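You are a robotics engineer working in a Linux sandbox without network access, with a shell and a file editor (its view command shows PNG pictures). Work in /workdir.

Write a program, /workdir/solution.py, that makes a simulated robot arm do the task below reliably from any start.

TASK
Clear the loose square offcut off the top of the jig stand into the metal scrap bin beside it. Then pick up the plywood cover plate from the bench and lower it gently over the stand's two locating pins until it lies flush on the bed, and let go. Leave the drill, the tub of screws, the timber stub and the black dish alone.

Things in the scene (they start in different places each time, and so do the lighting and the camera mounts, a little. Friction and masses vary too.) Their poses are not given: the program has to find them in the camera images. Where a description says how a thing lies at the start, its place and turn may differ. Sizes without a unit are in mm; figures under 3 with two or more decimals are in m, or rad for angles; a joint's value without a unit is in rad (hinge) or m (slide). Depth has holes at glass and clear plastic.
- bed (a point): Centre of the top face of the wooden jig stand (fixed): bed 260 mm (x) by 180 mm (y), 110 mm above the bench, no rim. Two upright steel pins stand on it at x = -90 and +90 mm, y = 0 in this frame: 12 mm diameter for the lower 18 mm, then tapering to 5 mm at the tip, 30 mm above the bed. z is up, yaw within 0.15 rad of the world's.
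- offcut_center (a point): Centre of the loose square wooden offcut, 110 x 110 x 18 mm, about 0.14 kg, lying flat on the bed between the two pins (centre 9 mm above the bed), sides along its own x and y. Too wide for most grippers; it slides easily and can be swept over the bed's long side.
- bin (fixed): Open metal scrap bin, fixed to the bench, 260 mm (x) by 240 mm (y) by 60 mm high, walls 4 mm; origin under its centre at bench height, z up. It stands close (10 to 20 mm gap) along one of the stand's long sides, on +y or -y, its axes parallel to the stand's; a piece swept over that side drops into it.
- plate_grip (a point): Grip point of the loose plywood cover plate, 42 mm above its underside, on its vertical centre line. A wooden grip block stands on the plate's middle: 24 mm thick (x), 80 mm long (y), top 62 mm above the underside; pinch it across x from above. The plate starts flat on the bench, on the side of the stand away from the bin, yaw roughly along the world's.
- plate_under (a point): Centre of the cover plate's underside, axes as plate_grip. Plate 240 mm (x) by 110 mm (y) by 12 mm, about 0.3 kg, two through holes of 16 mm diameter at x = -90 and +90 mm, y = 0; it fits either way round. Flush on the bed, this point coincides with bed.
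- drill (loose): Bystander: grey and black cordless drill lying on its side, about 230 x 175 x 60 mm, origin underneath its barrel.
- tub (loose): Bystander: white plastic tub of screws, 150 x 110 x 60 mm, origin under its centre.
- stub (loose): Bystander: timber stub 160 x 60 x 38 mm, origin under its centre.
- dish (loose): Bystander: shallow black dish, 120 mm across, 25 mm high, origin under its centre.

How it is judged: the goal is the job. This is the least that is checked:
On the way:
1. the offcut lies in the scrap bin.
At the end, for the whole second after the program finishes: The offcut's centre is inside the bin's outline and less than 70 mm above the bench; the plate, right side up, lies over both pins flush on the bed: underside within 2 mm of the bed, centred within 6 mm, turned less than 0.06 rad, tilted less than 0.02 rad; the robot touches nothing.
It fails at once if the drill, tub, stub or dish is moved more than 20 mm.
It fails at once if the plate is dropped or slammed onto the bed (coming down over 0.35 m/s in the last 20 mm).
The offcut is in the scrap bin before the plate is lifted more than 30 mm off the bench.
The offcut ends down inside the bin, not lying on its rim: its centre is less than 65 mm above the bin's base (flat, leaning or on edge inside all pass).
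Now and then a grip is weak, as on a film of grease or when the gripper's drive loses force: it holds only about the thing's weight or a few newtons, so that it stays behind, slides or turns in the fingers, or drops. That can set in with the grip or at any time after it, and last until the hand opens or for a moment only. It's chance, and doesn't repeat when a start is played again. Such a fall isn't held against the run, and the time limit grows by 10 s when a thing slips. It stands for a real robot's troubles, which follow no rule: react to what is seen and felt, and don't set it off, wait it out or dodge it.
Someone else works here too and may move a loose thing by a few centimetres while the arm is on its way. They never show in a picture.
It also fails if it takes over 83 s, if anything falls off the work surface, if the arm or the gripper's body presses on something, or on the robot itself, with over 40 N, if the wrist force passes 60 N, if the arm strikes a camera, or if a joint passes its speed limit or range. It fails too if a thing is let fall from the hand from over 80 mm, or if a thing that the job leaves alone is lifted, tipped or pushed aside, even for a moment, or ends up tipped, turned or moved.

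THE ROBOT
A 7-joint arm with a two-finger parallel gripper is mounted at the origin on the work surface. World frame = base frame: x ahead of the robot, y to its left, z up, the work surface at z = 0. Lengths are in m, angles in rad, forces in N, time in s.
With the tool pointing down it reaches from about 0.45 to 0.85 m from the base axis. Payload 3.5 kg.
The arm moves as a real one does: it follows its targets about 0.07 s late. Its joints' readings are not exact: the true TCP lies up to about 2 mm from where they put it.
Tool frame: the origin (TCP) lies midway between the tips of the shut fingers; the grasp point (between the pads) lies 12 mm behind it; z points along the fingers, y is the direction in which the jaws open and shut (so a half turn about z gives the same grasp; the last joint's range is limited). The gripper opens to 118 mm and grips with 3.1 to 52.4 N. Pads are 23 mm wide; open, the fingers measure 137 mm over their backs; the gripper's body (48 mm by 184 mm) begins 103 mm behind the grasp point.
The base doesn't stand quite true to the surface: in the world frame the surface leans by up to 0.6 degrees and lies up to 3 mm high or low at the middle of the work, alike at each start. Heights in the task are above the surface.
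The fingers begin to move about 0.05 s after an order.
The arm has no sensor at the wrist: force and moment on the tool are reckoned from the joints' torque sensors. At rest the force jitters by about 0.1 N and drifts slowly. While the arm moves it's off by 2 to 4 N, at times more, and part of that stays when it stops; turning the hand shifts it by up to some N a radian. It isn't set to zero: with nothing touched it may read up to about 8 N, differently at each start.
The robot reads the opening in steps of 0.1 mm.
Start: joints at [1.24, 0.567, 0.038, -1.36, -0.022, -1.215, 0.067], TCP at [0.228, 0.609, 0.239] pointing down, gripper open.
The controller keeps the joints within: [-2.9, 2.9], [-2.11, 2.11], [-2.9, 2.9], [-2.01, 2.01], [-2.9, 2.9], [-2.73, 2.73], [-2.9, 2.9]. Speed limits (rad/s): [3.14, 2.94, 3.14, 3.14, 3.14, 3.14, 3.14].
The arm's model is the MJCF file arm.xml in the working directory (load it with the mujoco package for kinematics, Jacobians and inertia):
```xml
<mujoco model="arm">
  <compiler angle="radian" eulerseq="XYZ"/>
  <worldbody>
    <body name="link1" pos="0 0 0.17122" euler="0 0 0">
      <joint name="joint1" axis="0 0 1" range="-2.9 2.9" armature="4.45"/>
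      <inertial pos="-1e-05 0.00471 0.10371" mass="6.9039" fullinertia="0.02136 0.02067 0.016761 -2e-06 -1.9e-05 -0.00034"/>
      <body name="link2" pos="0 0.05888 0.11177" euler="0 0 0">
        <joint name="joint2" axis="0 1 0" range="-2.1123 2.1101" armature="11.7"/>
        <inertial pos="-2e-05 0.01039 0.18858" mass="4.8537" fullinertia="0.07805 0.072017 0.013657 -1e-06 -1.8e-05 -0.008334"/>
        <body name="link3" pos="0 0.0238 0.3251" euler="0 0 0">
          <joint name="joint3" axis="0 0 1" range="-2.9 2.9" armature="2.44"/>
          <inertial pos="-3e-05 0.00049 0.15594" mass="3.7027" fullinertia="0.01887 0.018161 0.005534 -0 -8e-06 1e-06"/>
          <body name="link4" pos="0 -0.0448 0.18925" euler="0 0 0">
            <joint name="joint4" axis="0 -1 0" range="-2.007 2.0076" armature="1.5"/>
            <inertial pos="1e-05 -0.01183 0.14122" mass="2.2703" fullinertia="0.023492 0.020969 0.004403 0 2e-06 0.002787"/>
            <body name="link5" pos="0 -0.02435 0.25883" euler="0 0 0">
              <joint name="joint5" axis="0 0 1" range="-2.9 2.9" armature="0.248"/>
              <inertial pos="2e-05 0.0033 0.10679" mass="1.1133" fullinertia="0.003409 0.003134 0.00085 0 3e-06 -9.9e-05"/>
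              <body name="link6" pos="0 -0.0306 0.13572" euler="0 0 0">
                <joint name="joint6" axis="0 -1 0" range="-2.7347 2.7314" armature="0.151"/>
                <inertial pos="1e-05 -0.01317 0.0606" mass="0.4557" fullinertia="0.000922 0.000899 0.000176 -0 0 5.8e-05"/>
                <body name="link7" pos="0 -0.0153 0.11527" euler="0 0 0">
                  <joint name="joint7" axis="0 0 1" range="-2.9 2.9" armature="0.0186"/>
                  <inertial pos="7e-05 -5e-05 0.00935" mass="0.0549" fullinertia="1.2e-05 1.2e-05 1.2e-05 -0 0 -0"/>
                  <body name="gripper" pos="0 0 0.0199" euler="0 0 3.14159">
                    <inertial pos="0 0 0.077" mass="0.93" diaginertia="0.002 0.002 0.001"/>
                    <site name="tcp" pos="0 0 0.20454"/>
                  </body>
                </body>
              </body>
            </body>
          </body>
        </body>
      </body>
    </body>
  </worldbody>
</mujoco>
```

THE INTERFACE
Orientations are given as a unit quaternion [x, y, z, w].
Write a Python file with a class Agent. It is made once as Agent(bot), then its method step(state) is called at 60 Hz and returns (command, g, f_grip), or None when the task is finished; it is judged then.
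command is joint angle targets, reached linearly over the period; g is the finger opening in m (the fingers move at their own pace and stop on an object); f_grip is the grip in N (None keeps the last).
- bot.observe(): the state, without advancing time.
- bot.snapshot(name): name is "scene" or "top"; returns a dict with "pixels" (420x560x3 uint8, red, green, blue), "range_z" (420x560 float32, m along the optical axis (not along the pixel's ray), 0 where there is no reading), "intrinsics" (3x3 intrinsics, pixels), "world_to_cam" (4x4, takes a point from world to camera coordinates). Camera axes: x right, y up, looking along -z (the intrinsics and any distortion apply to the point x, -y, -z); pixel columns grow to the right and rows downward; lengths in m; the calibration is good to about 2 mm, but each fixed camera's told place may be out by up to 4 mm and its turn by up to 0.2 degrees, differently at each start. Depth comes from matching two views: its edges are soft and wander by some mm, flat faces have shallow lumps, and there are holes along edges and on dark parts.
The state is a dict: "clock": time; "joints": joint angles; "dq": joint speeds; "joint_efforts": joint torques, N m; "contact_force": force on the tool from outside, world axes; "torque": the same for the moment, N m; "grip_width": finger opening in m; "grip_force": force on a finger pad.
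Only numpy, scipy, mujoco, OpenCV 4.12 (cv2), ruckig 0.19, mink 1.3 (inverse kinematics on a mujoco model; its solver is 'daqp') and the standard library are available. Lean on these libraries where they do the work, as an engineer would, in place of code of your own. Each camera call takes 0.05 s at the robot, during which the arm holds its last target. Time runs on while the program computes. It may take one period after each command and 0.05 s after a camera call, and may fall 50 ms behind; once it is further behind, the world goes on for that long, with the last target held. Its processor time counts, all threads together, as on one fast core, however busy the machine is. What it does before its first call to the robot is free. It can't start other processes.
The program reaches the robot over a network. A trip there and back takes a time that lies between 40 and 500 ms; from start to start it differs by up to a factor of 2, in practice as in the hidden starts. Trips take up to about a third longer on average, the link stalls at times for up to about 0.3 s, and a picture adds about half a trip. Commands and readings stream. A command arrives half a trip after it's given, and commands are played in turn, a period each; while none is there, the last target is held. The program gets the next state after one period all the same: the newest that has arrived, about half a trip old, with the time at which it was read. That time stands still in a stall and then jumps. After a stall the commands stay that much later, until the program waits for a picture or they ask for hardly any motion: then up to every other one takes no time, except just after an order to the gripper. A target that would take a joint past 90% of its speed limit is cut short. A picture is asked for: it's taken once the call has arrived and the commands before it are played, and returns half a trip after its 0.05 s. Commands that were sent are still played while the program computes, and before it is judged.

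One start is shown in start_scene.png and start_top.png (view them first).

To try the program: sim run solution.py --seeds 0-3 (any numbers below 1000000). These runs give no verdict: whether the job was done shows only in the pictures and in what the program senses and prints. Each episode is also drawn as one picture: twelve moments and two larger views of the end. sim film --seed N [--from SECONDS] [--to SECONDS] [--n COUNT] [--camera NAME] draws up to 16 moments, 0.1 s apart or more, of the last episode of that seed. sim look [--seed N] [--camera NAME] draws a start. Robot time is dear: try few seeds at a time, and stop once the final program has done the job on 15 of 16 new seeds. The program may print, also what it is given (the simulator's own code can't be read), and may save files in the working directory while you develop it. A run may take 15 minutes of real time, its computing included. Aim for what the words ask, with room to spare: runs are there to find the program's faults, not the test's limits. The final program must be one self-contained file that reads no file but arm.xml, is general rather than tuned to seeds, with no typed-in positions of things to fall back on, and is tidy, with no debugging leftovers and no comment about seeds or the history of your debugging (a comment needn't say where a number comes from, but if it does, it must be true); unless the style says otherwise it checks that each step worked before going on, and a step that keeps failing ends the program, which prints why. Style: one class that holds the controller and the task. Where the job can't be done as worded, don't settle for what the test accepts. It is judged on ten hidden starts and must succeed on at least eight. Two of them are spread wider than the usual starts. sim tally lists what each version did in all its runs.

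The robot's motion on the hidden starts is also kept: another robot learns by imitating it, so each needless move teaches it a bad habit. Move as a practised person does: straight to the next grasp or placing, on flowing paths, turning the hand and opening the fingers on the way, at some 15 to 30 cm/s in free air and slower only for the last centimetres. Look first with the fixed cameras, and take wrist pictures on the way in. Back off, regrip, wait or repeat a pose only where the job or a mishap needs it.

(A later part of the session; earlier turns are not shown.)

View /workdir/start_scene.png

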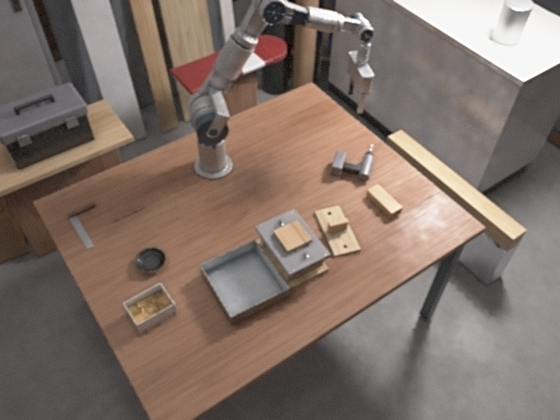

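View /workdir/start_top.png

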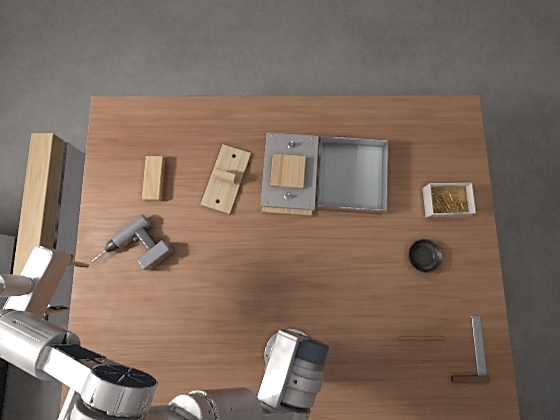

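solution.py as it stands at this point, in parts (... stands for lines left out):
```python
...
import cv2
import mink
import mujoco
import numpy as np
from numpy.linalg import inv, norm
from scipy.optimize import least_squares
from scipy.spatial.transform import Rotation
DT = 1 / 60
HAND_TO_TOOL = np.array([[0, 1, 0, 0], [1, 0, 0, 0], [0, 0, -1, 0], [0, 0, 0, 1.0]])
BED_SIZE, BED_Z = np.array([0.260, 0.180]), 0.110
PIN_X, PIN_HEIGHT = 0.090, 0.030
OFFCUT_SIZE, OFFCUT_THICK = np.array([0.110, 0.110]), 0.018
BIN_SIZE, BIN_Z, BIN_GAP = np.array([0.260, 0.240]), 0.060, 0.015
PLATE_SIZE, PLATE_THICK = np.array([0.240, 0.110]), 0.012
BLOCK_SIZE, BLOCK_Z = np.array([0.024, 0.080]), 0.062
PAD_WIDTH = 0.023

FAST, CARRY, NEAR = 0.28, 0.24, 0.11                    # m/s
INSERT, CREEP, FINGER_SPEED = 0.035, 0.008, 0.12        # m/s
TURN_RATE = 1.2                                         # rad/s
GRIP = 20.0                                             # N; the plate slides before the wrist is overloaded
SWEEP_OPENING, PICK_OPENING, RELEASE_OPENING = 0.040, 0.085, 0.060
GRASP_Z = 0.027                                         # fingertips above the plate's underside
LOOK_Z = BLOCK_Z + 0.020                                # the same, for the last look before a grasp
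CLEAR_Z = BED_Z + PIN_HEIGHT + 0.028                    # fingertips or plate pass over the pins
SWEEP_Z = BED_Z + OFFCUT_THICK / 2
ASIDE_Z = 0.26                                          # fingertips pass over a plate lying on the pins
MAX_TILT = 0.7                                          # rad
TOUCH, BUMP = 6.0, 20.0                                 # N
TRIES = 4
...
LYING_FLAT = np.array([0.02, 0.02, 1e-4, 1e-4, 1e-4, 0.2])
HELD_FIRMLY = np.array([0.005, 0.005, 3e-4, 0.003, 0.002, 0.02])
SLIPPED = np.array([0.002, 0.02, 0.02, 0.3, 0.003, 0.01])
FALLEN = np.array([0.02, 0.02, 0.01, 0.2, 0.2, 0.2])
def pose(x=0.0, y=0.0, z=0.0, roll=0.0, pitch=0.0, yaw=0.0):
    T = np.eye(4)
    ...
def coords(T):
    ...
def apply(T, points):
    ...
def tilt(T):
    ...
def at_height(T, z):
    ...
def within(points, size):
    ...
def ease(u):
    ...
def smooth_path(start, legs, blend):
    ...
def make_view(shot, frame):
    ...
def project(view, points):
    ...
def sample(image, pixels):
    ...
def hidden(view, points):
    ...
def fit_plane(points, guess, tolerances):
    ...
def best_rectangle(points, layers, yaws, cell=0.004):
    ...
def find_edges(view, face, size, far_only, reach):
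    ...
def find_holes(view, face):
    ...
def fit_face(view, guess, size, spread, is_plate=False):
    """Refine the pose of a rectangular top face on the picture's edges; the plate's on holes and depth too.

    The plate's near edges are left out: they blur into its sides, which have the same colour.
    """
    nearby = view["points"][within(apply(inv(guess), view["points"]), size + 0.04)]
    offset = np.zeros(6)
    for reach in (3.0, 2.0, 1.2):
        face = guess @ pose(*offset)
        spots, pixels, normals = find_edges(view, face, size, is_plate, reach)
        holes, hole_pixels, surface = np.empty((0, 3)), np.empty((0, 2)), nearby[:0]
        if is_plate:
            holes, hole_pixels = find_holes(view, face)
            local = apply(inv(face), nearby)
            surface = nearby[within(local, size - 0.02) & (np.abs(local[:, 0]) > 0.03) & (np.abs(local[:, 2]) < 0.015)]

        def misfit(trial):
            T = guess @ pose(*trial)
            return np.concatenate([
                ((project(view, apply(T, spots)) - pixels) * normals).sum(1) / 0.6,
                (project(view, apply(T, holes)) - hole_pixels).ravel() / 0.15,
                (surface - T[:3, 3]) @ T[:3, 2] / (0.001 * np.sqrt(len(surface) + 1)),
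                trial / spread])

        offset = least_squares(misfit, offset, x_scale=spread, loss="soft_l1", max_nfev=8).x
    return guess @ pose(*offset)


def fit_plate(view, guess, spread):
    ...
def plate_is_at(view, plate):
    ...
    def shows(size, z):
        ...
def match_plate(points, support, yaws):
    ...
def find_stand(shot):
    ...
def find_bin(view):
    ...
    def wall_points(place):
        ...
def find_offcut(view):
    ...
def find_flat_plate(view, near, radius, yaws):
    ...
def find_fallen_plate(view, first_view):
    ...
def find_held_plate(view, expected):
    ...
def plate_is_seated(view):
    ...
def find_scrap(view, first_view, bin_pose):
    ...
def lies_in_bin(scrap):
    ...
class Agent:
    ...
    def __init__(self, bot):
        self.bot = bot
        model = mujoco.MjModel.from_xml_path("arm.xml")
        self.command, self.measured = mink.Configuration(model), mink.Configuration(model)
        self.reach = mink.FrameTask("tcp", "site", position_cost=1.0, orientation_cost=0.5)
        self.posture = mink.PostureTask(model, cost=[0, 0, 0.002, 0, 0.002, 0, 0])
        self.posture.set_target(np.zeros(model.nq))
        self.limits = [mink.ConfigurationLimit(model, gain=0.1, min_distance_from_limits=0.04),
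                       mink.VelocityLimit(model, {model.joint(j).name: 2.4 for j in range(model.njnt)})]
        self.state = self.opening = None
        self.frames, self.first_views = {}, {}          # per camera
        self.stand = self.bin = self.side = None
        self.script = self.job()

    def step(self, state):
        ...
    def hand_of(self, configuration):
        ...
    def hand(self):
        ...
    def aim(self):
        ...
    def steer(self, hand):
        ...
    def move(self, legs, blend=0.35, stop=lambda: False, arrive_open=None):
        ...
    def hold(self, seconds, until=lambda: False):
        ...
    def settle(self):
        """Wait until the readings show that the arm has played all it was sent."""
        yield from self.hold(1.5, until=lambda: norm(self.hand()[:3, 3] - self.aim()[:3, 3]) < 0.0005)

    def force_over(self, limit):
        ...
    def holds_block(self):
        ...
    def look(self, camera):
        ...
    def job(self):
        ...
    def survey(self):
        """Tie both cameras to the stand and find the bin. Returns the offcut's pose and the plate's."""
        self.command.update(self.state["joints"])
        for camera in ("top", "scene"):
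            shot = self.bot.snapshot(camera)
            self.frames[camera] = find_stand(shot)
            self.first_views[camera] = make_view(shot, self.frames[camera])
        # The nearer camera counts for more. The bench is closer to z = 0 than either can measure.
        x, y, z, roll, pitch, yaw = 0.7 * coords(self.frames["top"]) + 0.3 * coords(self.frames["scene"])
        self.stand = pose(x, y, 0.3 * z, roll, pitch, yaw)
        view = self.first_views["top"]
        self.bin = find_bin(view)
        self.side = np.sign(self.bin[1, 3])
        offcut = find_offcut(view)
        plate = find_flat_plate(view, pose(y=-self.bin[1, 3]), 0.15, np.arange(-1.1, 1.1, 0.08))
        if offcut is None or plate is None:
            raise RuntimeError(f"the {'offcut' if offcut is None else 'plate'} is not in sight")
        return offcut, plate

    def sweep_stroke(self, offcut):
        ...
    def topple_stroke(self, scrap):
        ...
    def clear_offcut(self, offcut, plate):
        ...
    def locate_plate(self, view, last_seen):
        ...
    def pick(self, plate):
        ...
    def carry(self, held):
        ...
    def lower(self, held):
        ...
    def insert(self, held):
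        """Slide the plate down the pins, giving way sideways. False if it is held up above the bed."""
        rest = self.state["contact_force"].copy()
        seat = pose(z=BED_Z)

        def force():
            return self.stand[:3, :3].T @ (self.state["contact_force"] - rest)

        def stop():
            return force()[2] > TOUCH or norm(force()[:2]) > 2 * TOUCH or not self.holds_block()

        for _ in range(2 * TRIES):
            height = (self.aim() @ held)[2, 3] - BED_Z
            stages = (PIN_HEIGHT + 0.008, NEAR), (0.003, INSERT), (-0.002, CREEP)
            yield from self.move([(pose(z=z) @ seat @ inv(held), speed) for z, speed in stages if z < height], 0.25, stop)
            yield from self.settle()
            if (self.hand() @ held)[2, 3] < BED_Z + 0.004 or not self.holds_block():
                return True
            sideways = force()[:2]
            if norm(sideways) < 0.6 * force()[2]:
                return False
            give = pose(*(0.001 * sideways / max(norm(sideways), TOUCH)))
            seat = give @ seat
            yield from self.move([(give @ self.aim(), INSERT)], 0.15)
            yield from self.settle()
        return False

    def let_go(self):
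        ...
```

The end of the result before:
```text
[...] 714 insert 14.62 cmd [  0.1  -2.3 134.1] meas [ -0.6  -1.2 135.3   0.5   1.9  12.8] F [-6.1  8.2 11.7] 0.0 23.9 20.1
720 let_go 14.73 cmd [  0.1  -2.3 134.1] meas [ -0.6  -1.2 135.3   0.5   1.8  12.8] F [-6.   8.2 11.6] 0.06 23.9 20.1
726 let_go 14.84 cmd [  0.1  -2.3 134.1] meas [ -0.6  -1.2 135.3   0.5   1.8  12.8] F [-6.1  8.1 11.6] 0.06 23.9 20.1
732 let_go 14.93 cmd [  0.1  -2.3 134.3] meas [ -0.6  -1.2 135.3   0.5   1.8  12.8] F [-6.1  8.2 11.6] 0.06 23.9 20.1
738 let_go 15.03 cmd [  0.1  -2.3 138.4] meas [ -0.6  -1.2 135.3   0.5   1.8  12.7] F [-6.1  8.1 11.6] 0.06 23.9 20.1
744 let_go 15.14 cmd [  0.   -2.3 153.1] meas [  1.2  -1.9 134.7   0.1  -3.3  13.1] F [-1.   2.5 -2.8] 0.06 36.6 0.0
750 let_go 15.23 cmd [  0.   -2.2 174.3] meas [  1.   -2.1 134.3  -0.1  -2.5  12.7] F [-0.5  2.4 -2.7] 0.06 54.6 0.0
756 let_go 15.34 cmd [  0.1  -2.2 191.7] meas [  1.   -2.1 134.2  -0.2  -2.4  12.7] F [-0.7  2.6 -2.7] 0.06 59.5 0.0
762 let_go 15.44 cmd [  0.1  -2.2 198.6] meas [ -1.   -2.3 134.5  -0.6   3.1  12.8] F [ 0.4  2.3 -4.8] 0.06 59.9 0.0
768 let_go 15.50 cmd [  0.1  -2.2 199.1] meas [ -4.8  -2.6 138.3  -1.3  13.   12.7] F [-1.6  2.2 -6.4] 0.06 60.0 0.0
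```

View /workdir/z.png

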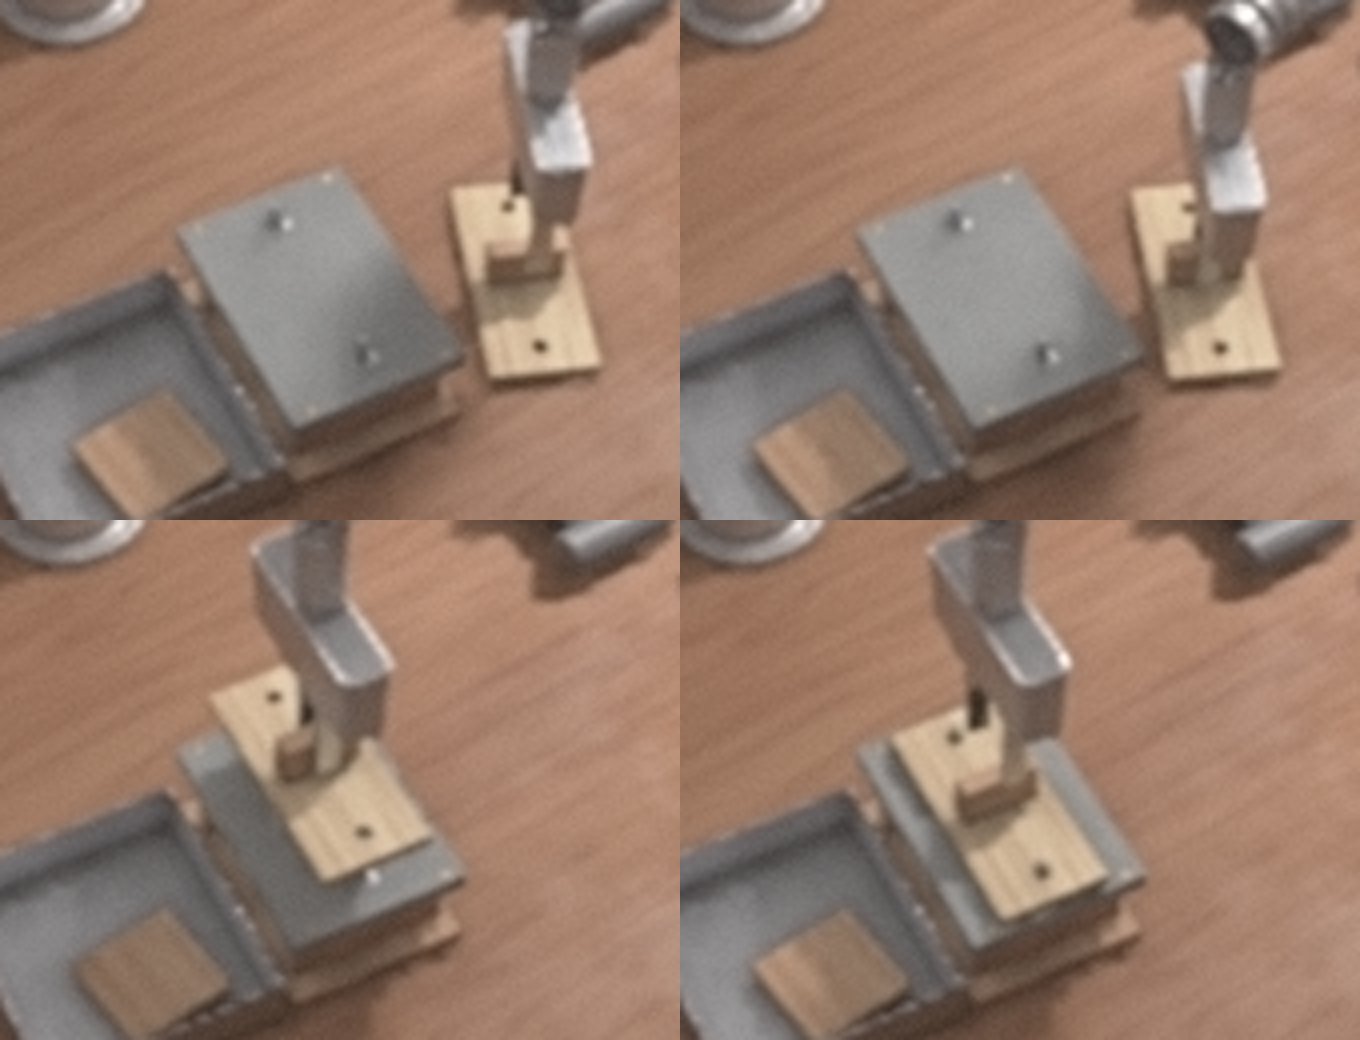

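```bash
cd /workdir; python - <<'E'
s=open('solution.py').read()
s=s.replace('''        yield from self.hold(1.5, until=lambda: norm(self.hand()[:3, 3] - self.aim()[:3, 3]) < 0.0005)
''','''        due = self.state["clock"] + 0.8 * self.round_trip
        yield from self.hold(1.5, until=lambda: self.state["clock"] > due and norm(self.state["dq"]) < 0.01)
''')
s=s.replace('''        for camera in ("top", "scene"):
            shot = self.bot.snapshot(camera)
            self.frames[camera] = find_stand(shot)
''','''        shots = {camera: self.bot.snapshot(camera) for camera in ("top", "scene")}
        self.round_trip = (self.bot.observe()["clock"] - self.state["clock"]) / len(shots)
        for camera, shot in shots.items():
            self.frames[camera] = find_stand(shot)
''')
s=s.replace("self.state = self.opening = None","self.state = self.opening = self.round_trip = None")
s=s.replace("INSERT, CREEP, FINGER_SPEED = 0.035, 0.008, 0.12        # m/s","INSERT, CREEP, FINGER_SPEED = 0.045, 0.014, 0.18        # m/s")
s=s.replace("GRASP_Z = 0.027","GRASP_Z = 0.029")
a=s.index("        for _ in range(2 * TRIES):");b=s.index("            sideways = force()[:2]")
s=s[:a]+'''        floor = -0.001
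        for _ in range(2 * TRIES):
            # Creep where a contact can begin: at the pins' tips and at the bed.
            stages = (PIN_HEIGHT + 0.002, NEAR), (PIN_HEIGHT - 0.004, CREEP), (0.003, INSERT), (floor, CREEP)
            height = (self.aim() @ held)[2, 3] - BED_Z
            yield from self.move([(pose(z=z) @ seat @ inv(held), speed) for z, speed in stages if z < height], 0.25, stop)
            yield from self.settle()
            if not self.holds_block():
                return True
            if (self.hand() @ held)[2, 3] < BED_Z + 0.003:
                if force()[2] > TOUCH or floor < -0.002:
                    return True
                floor -= 0.002
                continue
'''+s[b:]
open('solution.py','w').write(s)
E
cat > probe.py <<'E'
exec(open('/workdir/dev.py').read())
pose=ns['pose']
def insert(s,held):
    T=pose(z=.118)@inv(held); s.phase='probe'
    yield from s.move([(pose(z=.026)@T,.1),(T,.035)]); yield from s.settle()
    for k,amp in((0,.0042),(1,.0045),(5,.05),(1,.0045)):
        r=[]
        for sg in(-1,1):
            e=np.zeros(6);e[k]=sg*amp
            yield from s.move([(pose(*e)@T,.02)],.2); yield from s.hold(.25); yield from s.settle()
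            r.append((coords(s.hand()@held)[k]*1e3,(s.stand[:3,:3].T@s.state['contact_force'])[k] if k<3 else s.state['torque'][2]*10))
        r=np.array(r);print('probe',k,r[:,0],'F',r[:,1],'centre',r[:,0].mean().round(2))
        e=np.zeros(6);e[k]=r[:,0].mean()/1e3;T=pose(*e)@T
        if k==1: T=pose(y=0)@T
    print('TRUTH',coords(T@held)*1e3)
    yield from s.move([(pose(z=-.009)@T,.02)]); yield from s.settle(); print('F',s.state['contact_force'],coords(s.hand()@held)*1e3)
    return True
Agent.insert=insert
E
sim run probe.py --seeds 1-5
```

```text
seed 1: ran (24.35 s, 0.26 s of it while the program computed)
  peaks (forces smoothed over 0.04 s; joint_speed as a share of its limit): {'wrist_N': 12.0, 'joint_speed': 0.25}
  printed:
      [0.30] shot top
      [0.79] shot scene
        find_stand [557.7  30.9  -4.7   5.1  -4.  136.7]
        find_stand [563.2  27.9  -3.8   3.9   0.1 139.8]
        find_offcut [-10.7  14.2 128.    0.   -0.   44.5]
        find_flat_plate [ -7.5 224.9   0.    0.   -0.   24.6]
      [5.88] shot scene
        find_scrap (626, array([12.7, 16.6, 22.8]))
    [0.00-5.88] clear_offcut  hand [ -7.6 224.2  83.6  23. ] aimz 82.0 F [-0.6 -2.2 -0.2] w 85.1 0.0
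        find_flat_plate [ -8.3 226.1   0.    0.    0.   19.5]
      [7.62] shot scene
    [5.88-7.62] pick [  2.3  -0.6 -28.    0.1  -0.6  -2.1] hand [ -8.3 226.1  28.1  19.3] aimz 29.0 F [ 2.6 -1.4  1.6] w 23.9 20.0
    [7.62-9.66] carry [  2.3  -0.6 -28.    0.1  -0.6  -2.1] hand [ -2.1  23.8 198.7   3.9] aimz 196.0 F [ 2.6 -2.5 -3. ] w 23.9 20.0
      [10.17] shot scene
        find_held_plate [ -3.1  -1.8 167.9   2.3   0.8  -5.5]
    probe 0 [-3.9 -2.2] F [  0.6 -10.2] centre -3.07
    probe 1 [-2.3  1.8] F [  9.  -10.1] centre -0.23
    probe 5 [-47.6  34.7] F [ 7.4 -7.6] centre -6.43
    probe 1 [-1.8  1.9] F [  2.9 -10.7] centre 0.04
    TRUTH [ -3.1  -0.2 118.    0.    0.   -6.4]
    F [-6.9 -7.9 -0.8] [ -2.4   1.5 111.7  -1.8   1.4  -6.1]
    [21.56-22.40] let_go None hand [ -7.    1.4 159.4  -3.7] aimz 200.2 F [ 0.8 -1.2 -2.2] w 60.0 0.0
      [22.92] shot scene
        plate_is_seated True
    Done: the offcut is in the bin and the plate lies on the bed, over its pins.
    saved 55937 t 22.4333
seed 2: ran (25.15 s, 0.29 s of it while the program computed)
  peaks (forces smoothed over 0.04 s; joint_speed as a share of its limit): {'wrist_N': 9.39, 'joint_speed': 0.22}
  printed:
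      [0.36] shot top
      [0.87] shot scene
        find_stand [ 559.2   71.8    3.4    3.7   -2.  -119.2]
        find_stand [ 553.    75.8    3.6    4.4    0.4 -126.6]
        find_offcut [  3.5  -3.8 128.    0.   -0.  179.2]
        find_flat_plate [   5.3  227.1   -0.     0.    -0.  -247.2]
      [6.03] shot scene
        find_scrap (709, array([13.9, 20.6, 94.9]))
    [0.00-6.03] clear_offcut  hand [   5.8  225.4   83.9 -250.1] aimz 82.0 F [-0.7 -1.5 -2.2] w 85.1 0.0
        find_flat_plate [   2.5  227.5    0.    -0.     0.  -240.3]
      [7.91] shot scene
    [6.03-7.91] pick [ -2.3   0.6 -28.    0.6  -0.2 -10.4] hand [   2.2  228.    28.  -238.7] aimz 29.0 F [-3.5 -0.1 -0.6] w 23.9 20.0
    [7.91-9.93] carry [ -2.3   0.6 -28.    0.6  -0.2 -10.4] hand [  1.5  49.4 198.6 -16.9] aimz 196.0 F [-0.8  0.  -8.8] w 23.9 20.0
      [10.53] shot scene
        find_held_plate [  1.4   0.8 168.6   0.1   0.4  13.1]
    probe 0 [-3.4  0.4] F [ 1.8 -6.1] centre -1.49
    probe 1 [-1.7  2.7] F [ 7.9 -7. ] centre 0.52
    probe 5 [-47.1  36.2] F [ 7.2 -7.1] centre -5.42
    probe 1 [-0.6  3.3] F [ 5.8 -7.5] centre 1.33
    TRUTH [ -1.5   1.9 118.    0.    0.   -5.4]
    F [-1.8 -7.5 -4.8] [ -1.1   3.4 111.3  -1.2  -1.   -4. ]
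    [22.23-23.08] let_go None hand [ -5.2   0.6 145.5  -4.6] aimz 200.0 F [-0.3 -0.9 -4.9] w 60.0 0.0
      [23.69] shot scene
        plate_is_seated True
    Done: the offcut is in the bin and the plate lies on the bed, over its pins.
    saved 55733 t 23.15
seed 3: ran (23.07 s, 0.19 s of it while the program computed)
  peaks (forces smoothed over 0.04 s; joint_speed as a share of its limit): {'wrist_N': 10.58, 'joint_speed': 0.22}
  printed:
      [0.24] shot top
      [0.57] shot scene
        find_stand [582.   29.8   5.4  -0.7  -1.6  33.3]
        find_stand [584.2  29.2   1.9   1.3  -1.6  26.4]
        find_offcut [  0.5  15.1 128.    0.    0.   64.5]
        find_flat_plate [-14.2 223.9  -0.    0.    0.   -1.9]
      [5.60] shot scene
        find_scrap (650, array([13.7, 19.1, 25.4]))
    [0.00-5.60] clear_offcut  hand [-14.2 222.6  83.1  -4.2] aimz 82.0 F [ 1.8 -0.9  0.3] w 85.1 0.0
        find_flat_plate [-16.8 224.6  -0.    0.    0.   11. ]
      [7.18] shot scene
    [5.60-7.18] pick [ -0.5  -0.1 -28.1   0.4  -0.7   0.8] hand [-16.8 224.6  28.1  11.3] aimz 29.0 F [-0.1  2.2  5.4] w 23.9 20.0
    [7.18-9.20] carry [ -0.5  -0.1 -28.1   0.4  -0.7   0.8] hand [  0.6  21.4 198.2   2.3] aimz 196.1 F [-0.6  0.3 -3.3] w 23.9 20.0
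      [9.64] shot scene
        find_held_plate [  0.1  -0.6 169.1   1.2  -2.6  -3. ]
    probe 0 [-4.   0.2] F [ 0.9 -8.1] centre -1.92
    probe 1 [-2.6  1.9] F [ 7.  -8.9] centre -0.33
    probe 5 [-48.4  48.6] F [ 6.2 -7.1] centre 0.1
    probe 1 [-2.8  1.8] F [10.9 -4.8] centre -0.5
    TRUTH [ -1.9  -0.8 118.    0.    0.    0.1]
    F [-0.6  2.  -2.5] [ -1.1  -0.8 109.5  -1.4  -1.6   1.4]
    [20.44-21.27] let_go None hand [ -4.4  -1.8 173.9  -2.4] aimz 200.1 F [ 0.7 -0.9  0.4] w 60.0 0.0
      [21.68] shot scene
        plate_is_seated True
    Done: the offcut is in the bin and the plate lies on the bed, over its pins.
    saved 58263 t 21.325
seed 4: ran (26.33 s, 0.37 s of it while the program computed)
  peaks (forces smoothed over 0.04 s; joint_speed as a share of its limit): {'wrist_N': 9.94, 'joint_speed': 0.2}
  printed:
      [0.39] shot top
      [0.93] shot scene
        find_stand [ 618.1   -4.    -3.2    3.9   -2.2 -127.8]
        find_stand [ 614.5   -7.3    9.1    0.5    4.1 -126. ]
        find_offcut [  4.7  24.7 128.    0.    0.  191.4]
        find_flat_plate [  3.5 224.    0.    0.   -0.  -14.7]
      [6.63] shot scene
        find_scrap (663, array([15. , 23.1, 32. ]))
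    [0.00-6.63] clear_offcut  hand [  3.5 223.1  83.1 -15.8] aimz 82.0 F [-4.  -4.2  1.3] w 85.1 0.0
        find_flat_plate [  4.1 224.8  -0.    0.   -0.  -11.1]
      [8.53] shot scene
    [6.63-8.53] pick [  0.4  -0.4 -28.2   0.3  -0.4  -0.2] hand [  4.1 224.8  28.2 -10.8] aimz 29.0 F [0.  1.2 1. ] w 23.9 20.0
    [8.53-10.56] carry [  0.4  -0.4 -28.2   0.3  -0.4  -0.2] hand [  0.1  51.7 198.5   1.5] aimz 196.2 F [-2.2  1.2 -6.8] w 23.9 20.0
      [11.20] shot scene
        find_held_plate [ -2.1  -1.5 168.1   1.3   0.8 -11.5]
    probe 0 [-3.8  0.2] F [-1.7 -8.6] centre -1.77
    probe 1 [-3.   1.6] F [  3.3 -10.1] centre -0.68
    probe 5 [-48.9  40.9] F [ 5.5 -9. ] centre -4.0
    probe 1 [-2.3  2. ] F [ 5.  -5.4] centre -0.15
    TRUTH [ -1.8  -0.8 118.    0.    0.   -4. ]
    F [-3.8  0.1  0.5] [ -1.5  -0.7 109.6  -0.9  -1.4  -3.4]
    [23.42-24.27] let_go None hand [ -4.7  -0.9 146.4   3.9] aimz 200.2 F [-2.  -0.9 -1.9] w 60.0 0.0
      [24.88] shot scene
        plate_is_seated True
    Done: the offcut is in the bin and the plate lies on the bed, over its pins.
    saved 61705 t 24.3333
seed 5: ran (26.38 s, 0.16 s of it while the program computed)
  peaks (forces smoothed over 0.04 s; joint_speed as a share of its limit): {'wrist_N': 11.4, 'joint_speed': 0.27}
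  printed:
      [0.36] shot top
      [0.93] shot scene
        find_stand [524.  -59.1   2.4   3.4  -1.  -65.2]
        find_stand [523.8 -66.3   4.4   2.8   4.7 -59.7]
        find_offcut [  8.7  19.7 128.    0.    0.  -42.9]
        find_flat_plate [ -28.  -219.9   -0.    -0.    -0.  -187.1]
      [7.12] shot scene
        find_scrap (461, array([14.2, 19.6, 27.4]))
    [0.00-7.12] clear_offcut  hand [ -28.  -219.4   83.5 -187.6] aimz 82.0 F [-0.7 -3.3 -1.7] w 85.1 0.0
        find_flat_plate [ -27.3 -219.5   -0.    -0.     0.  -176.1]
      [8.93] shot scene
    [7.12-8.93] pick [  1.2  -0.1 -27.9  -0.2  -1.    0.9] hand [ -27.5 -219.4   27.9 -176. ] aimz 29.0 F [ 0.5 -3.1 -0.2] w 23.9 20.0
    [8.93-10.93] carry [  1.2  -0.1 -27.9  -0.2  -1.    0.9] hand [ -4.9 -50.3 198.  -31. ] aimz 195.9 F [-0.2 -4.7 -3.6] w 23.9 20.0
      [11.55] shot scene
        find_held_plate [  1.4   4.4 169.1  -3.2  -2.  -10.6]
    probe 0 [-0.8  1.8] F [ 7.9 -4.8] centre 0.49
    probe 1 [0.6 3.7] F [ 5.3 -4.5] centre 2.14
    probe 5 [-46.3  47. ] F [14.9  2.1] centre 0.38
    probe 1 [0.2 5. ] F [  2.5 -10.2] centre 2.6
    TRUTH [  0.5   4.7 118.    0.    0.    0.4]
    F [-1.4 -9.3 -0.2] [  1.1   5.2 112.1  -1.8  -1.2   0.8]
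    [23.46-24.30] let_go None hand [ -6.7   0.9 143.2  13.1] aimz 200.1 F [-1.1 -4.8 -2.5] w 59.9 0.0
      [24.92] shot scene
        plate_is_seated True
    Done: the offcut is in the bin and the plate lies on the bed, over its pins.
    saved 52393 t 24.3583
seed 1 drawn, picture: /workdir/pics/film_12_1.png
seed 2 drawn, picture: /workdir/pics/film_12_2.png
seed 3 drawn, picture: /workdir/pics/film_12_3.png
seed 4 drawn, picture: /workdir/pics/film_12_4.png
seed 5 drawn, picture: /workdir/pics/film_12_5.png
5 run
```

```bash
cd /workdir; cat > a2.py <<'E'
from solution import *
import pickle
np.set_printoptions(precision=1,suppress=True,linewidth=200)
TR={55937:(-4.2,0,-6.4),55733:(-1.6,1.3,-5.4),58263:(-1.8,-.5,0),61705:(-1.8,-.2,-4),52393:(1.2,2.6,.4),57554:(np.nan,3.2,np.nan)}
def back(v,px,z):
    T=inv(v['to_camera']);d=np.c_[px,np.ones(len(px))]@inv(v['K']).T@T[:3,:3].T;o=T[:3,3];return o+d*((z-o[2])/d[:,2])[:,None]
def edges(v,face,size):
    sp,px,n=find_edges(v,face,size,False,2.5);P=apply(inv(face),back(v,px,face[2,3]));r=[]
    for ax in(0,1):
        for sg in(-1,1):
            k=abs(sp[:,ax]-sg*size[ax]/2)<1e-6;r.append(np.median((P-sp)[k,ax])*1e3 if k.sum()>3 else np.nan)
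    return np.array(r)
if __name__=='__main__':
  ims=[]
  for t,tr in TR.items():
    D=pickle.load(open(f'data/r{t}.pkl','rb'));print(t,'truth',tr)
    V=[make_view(s,D['frames'][n]) for n,s,_ in D['shots']]
    for i in range(4): print('  bed',D['shots'][i][0],edges(V[i],pose(z=BED_Z),BED_SIZE))
    A=Agent(None);A.stand=D['stand'];A.state=D['shots'][4][2];h=A.hand()
    p=find_held_plate(V[4],h@pose(z=-.028));f=p@pose(z=.012);sp,px=find_holes(V[4],f)
    print('  held',coords(p)*1e3,edges(V[4],f,PLATE_SIZE),(apply(inv(f),back(V[4],px,f[2,3]))-sp)[:,:2].ravel()*1e3)
    row=[]
    for i in (0,2):
      g=np.arange(-.15,.15,.0005);X,Y=np.meshgrid(g,g[70:-70]);im=cv2.remap(V[i]['image'],project(V[i],np.dstack([X,Y,X*0+BED_Z])).astype('f4'),None,cv2.INTER_CUBIC).clip(0,255).astype('u1')[...,::-1].copy()
      cv2.rectangle(im,(40,50),(560,410),(0,255,0),1)
      for x in(120,480): cv2.drawMarker(im,(x,230),(0,0,255),0,8)
      row.append(im)
    ims.append(np.hstack(row))
  cv2.imwrite('z.png',np.vstack([ims[0],ims[1],ims[4]]))
E
python a2.py
```

View /workdir/z.png

```text
55937 truth (-4.2, 0, -6.4)
  bed top [-0.   0.4  0.  -0. ]
  bed scene [-4.2  2.7 -0.4  0.9]
  bed scene [-4.4  3.3 -0.   2.3]
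  bed scene [-4.2  3.5 -0.4  2.8]
  held [ -3.   -1.9 168.    2.2   1.3  -5.3] [-1.1  5.4 -3.9  0.9] [ 2.9 -2.7  1.  -1. ]
55733 truth (-1.6, 1.3, -5.4)
  bed top [ 0.7 -0.  -0.7  0.7]
  bed scene [ 0.   0.  -0.8  1.1]
  bed scene [-1.2  0.  -0.8 -0.9]
  bed scene [-1.2  0.4 -0.4 -1.7]
  held [  1.4   0.8 168.7  -0.4   0.7  13.9] [-0.6  0.9 -3.2 -0. ] [ 0.1 -0.1  0.3  0.1]
58263 truth (-1.8, -0.5, 0)
  bed top [ 1.2 -0.  -0.   0. ]
  bed scene [ 0.   0.  -1.2  1.8]
  bed scene [-0.5  0.  -0.8  2.2]
  bed scene [ 0.   0.  -0.4  2.2]
  held [  0.2  -0.6 169.2   0.9  -2.   -2.4] [ 0.4 -0.1 -2.1 -0.7] [ 0.1 -0.1 -0.6  1.2]
61705 truth (-1.8, -0.2, -4)
  bed top [ 0.2 -0.4 -0.   0.2]
  bed scene [-0.2  0.2 -0.4  1. ]
  bed scene [-0.2  0.4  0.4 -1.3]
  bed scene [-0.5  0.4 -0.  -0.4]
  held [ -2.   -1.1 168.3   1.1   1.2 -16.7] [-0.1  0.1 -2.7 -0.8] [-0.2  0.5]
52393 truth (1.2, 2.6, 0.4)
  bed top [ 0.7 -0.7  0.7 -0.3]
  bed scene [ 1.  -0.9 -0.  -0.4]
  bed scene [ 1.  -0.9 -0.   0.4]
  bed scene [ 1.5 -0.9 -0.   0.6]
  held [  1.2   4.4 169.1  -2.9  -0.9 -10.3] [ 0.   3.8 -2.7 -1.2] [-0.   1.7]
57554 truth (nan, 3.2, nan)
  bed top [ 0.7 -0.5 -0.3  0. ]
  bed scene [ 0.5  0.  -0.4  0.4]
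  bed scene [-0.5  0.  -0.  -0.4]
  bed scene [ 1.  -0.4  0.   0.4]
  held [ -3.    1.6 166.8  -1.   -0.   -3.3] [-0.5  0.8 -2.3  0.2] [ 0.1 -0.1]
```

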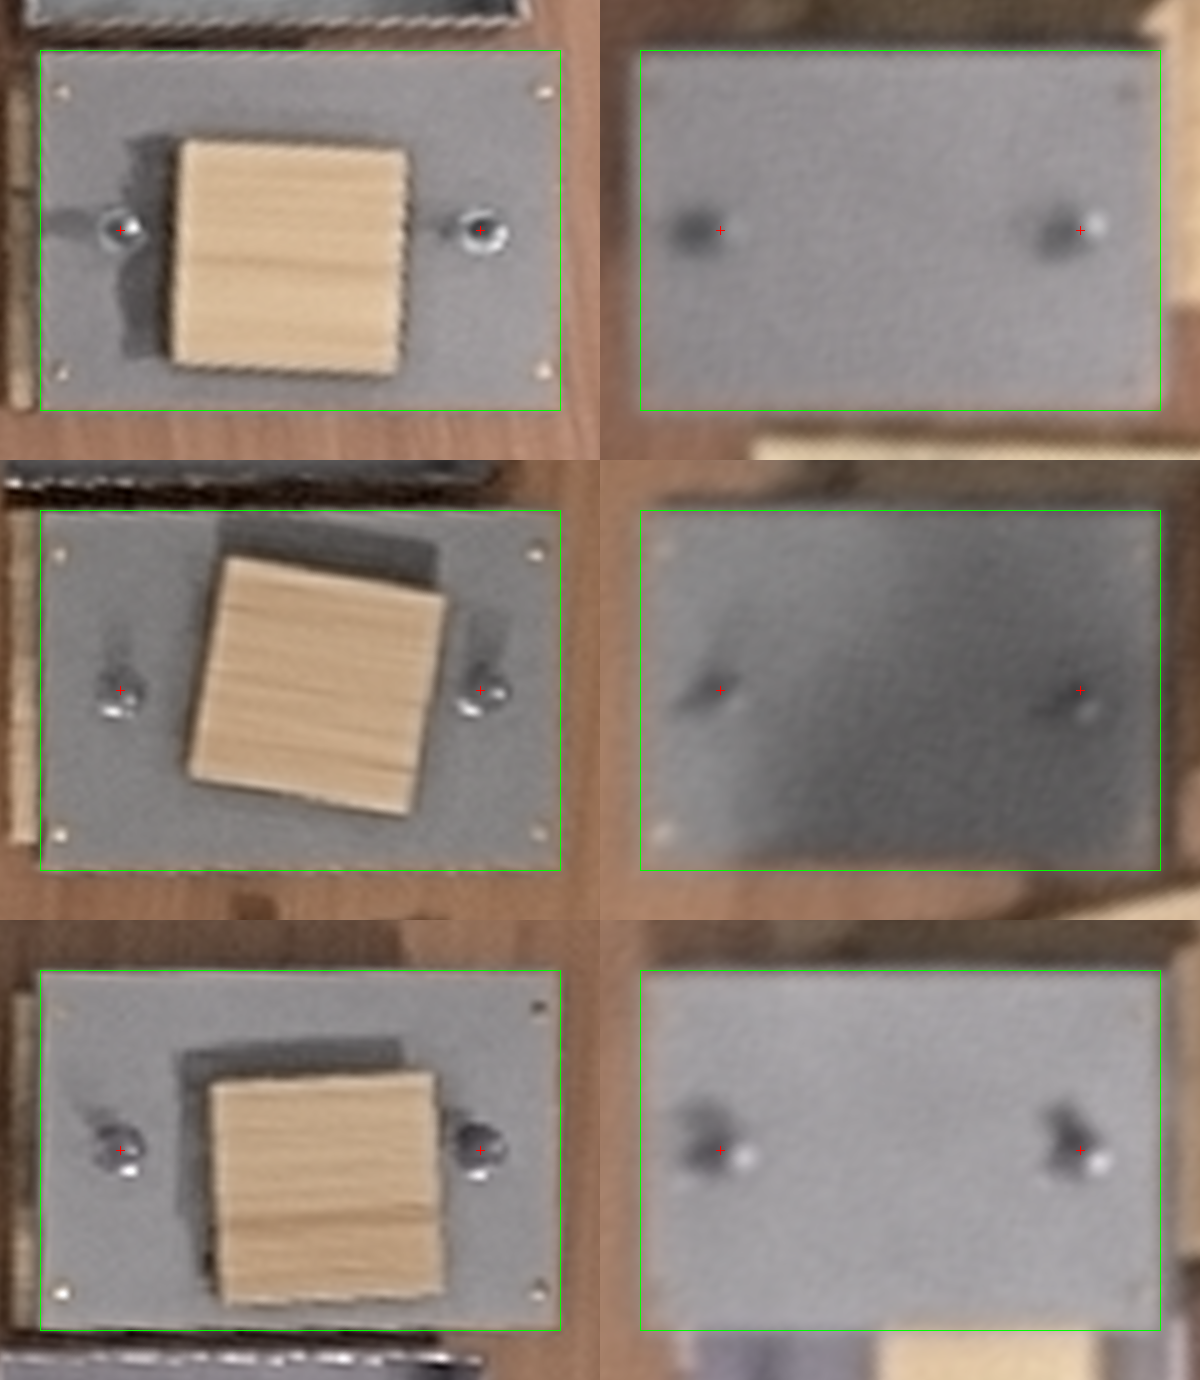

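```bash
cd /workdir; cat > a3.py <<'E'
import pickle,numpy as np
src=open('solution.py').read()
np.set_printoptions(precision=1,suppress=True,linewidth=200)
TR={55937:((-4.0,0,-6.4),(-3.1,-1.8,167.9,2.3,.8,-5.5)),55733:((-1.5,1.3,-5.4),(1.4,.8,168.6,.1,.4,13.1)),58263:((-1.9,-.5,0),(.1,-.6,169.1,1.2,-2.6,-3)),61705:((-1.8,-.2,-4),(-2.1,-1.5,168.1,1.3,.8,-11.5)),52393:((1,2.6,.4),(1.4,4.4,169.1,-3.2,-2,-10.6)),57554:((-1,3.2,0),(-1.8,.9,168.7,0,0,-3.7))}
def ev(name,*reps):
    s=src
    for a,b in reps: assert a in s,a; s=s.replace(a,b)
    n={};exec(s,n);globals().update(n);R=[]
    for t,(tr,hp) in TR.items():
        D=pickle.load(open(f'data/r{t}.pkl','rb'));A=Agent(None);A.stand=D['stand'];Hs=[]
        for i in(3,4): A.state=D['shots'][i][2];Hs.append(A.hand())
        Ht=pose(tr[0]/1e3,tr[1]/1e3,.118,yaw=tr[2]/1e3)@inv(pose(*np.array(hp)/1e3))@Hs[1]
        V=[make_view(s,D['frames'][n]) for n,s,_ in D['shots']]
        beds=np.array([coords(fit_face(V[i],pose(z=BED_Z),BED_SIZE,LYING_FLAT))[:2] for i in(1,2,3)])
        p0=fit_plate(V[3],at_height(pose(*coords(Hs[0])*[1,1,0,0,0,1]),0),LYING_FLAT);h0=inv(Hs[0])@p0
        p1=find_held_plate(V[4],Hs[1]@h0);h1=inv(Hs[1])@p1
        dx=Hs[0][:3,0]*h0[0,3]; e0=(Ht@pose(x=-h0[0,3])@h0)[:2,3]+dx[:2]
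        R.append(np.r_[e0-beds.mean(0),(Ht@h1)[:2,3]-beds[0],(Ht@h1)[:2,3]-beds.mean(0),(e0+(Ht@h1)[:2,3])/2-beds.mean(0)]*1e3)
    R=np.array(R);print(name,'rms pick/hover1/hover3/avg',np.sqrt((R**2).mean(0)).reshape(4,2).ravel());print(R)
far=("find_edges(view, face, size, is_plate, reach)","find_edges(view, face, size, True, reach)")
ev('base');ev('far',far);ev('far nohole',far,("/ 0.15,","/ 5,"));ev('far hole.3',far,("/ 0.15,","/ 0.3,"))
E
python a3.py
```

```text
base rms pick/hover1/hover3/avg [1.4 2.1 1.8 1.7 2.  1.9 1.5 1.4]
[[-1.4  1.8 -3.2 -0.2 -4.  -0.8 -2.7  0.5]
 [-2.4  3.2 -1.4  1.2 -1.1  1.9 -1.7  2.6]
 [-1.7  0.4 -1.9 -0.3 -1.8 -0.3 -1.7  0. ]
 [ 0.   1.5 -1.8 -0.5 -1.8 -0.3 -0.9  0.6]
 [-0.4 -3.   0.6  2.4  0.7  2.3  0.2 -0.3]
 [ 1.   1.  -0.9  3.2 -0.9  3.3  0.1  2.2]]
far rms pick/hover1/hover3/avg [1.7 2.  1.4 2.4 1.1 2.3 1.2 1.7]
[[ 2.8 -0.4  0.2 -3.3  0.2 -3.   1.5 -1.7]
 [-2.1  3.  -2.1  0.3 -0.7  1.7 -1.4  2.3]
 [-1.5 -1.4 -1.8 -1.7 -1.6 -2.1 -1.6 -1.8]
 [ 0.3  1.6 -1.6 -1.4 -1.5 -0.2 -0.6  0.7]
 [-1.5 -3.  -0.4  3.1 -0.5  2.3 -1.  -0.4]
 [ 0.7  0.9 -1.2  3.  -1.2  3.2 -0.3  2.1]]
far nohole rms pick/hover1/hover3/avg [1.6 2.1 1.5 2.1 1.1 2.  1.1 1.6]
[[ 1.7 -0.2 -1.  -2.2 -1.  -1.9  0.4 -1. ]
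 [-2.3  3.1 -2.6  0.4 -1.2  1.8 -1.8  2.4]
 [-2.2 -0.5 -1.5 -1.6 -1.4 -2.  -1.8 -1.3]
 [ 0.3  2.3 -1.2 -1.2 -1.1 -0.  -0.4  1.2]
 [-1.2 -3.1  0.1  3.1 -0.   2.3 -0.6 -0.4]
 [-0.3  1.4 -1.3  2.7 -1.4  3.  -0.8  2.2]]
far hole.3 rms pick/hover1/hover3/avg [1.7 2.  1.4 2.3 1.1 2.3 1.2 1.7]
[[ 2.2 -0.3 -0.4 -2.8 -0.4 -2.5  0.9 -1.4]
 [-2.3  2.9 -2.4  0.3 -1.   1.7 -1.6  2.3]
 [-2.  -1.3 -1.7 -1.9 -1.6 -2.3 -1.8 -1.8]
 [ 0.3  1.7 -1.4 -1.2 -1.3 -0.1 -0.5  0.8]
 [-1.5 -3.1 -0.3  3.1 -0.4  2.2 -1.  -0.4]
 [ 0.3  1.  -1.2  3.2 -1.2  3.5 -0.5  2.3]]
```

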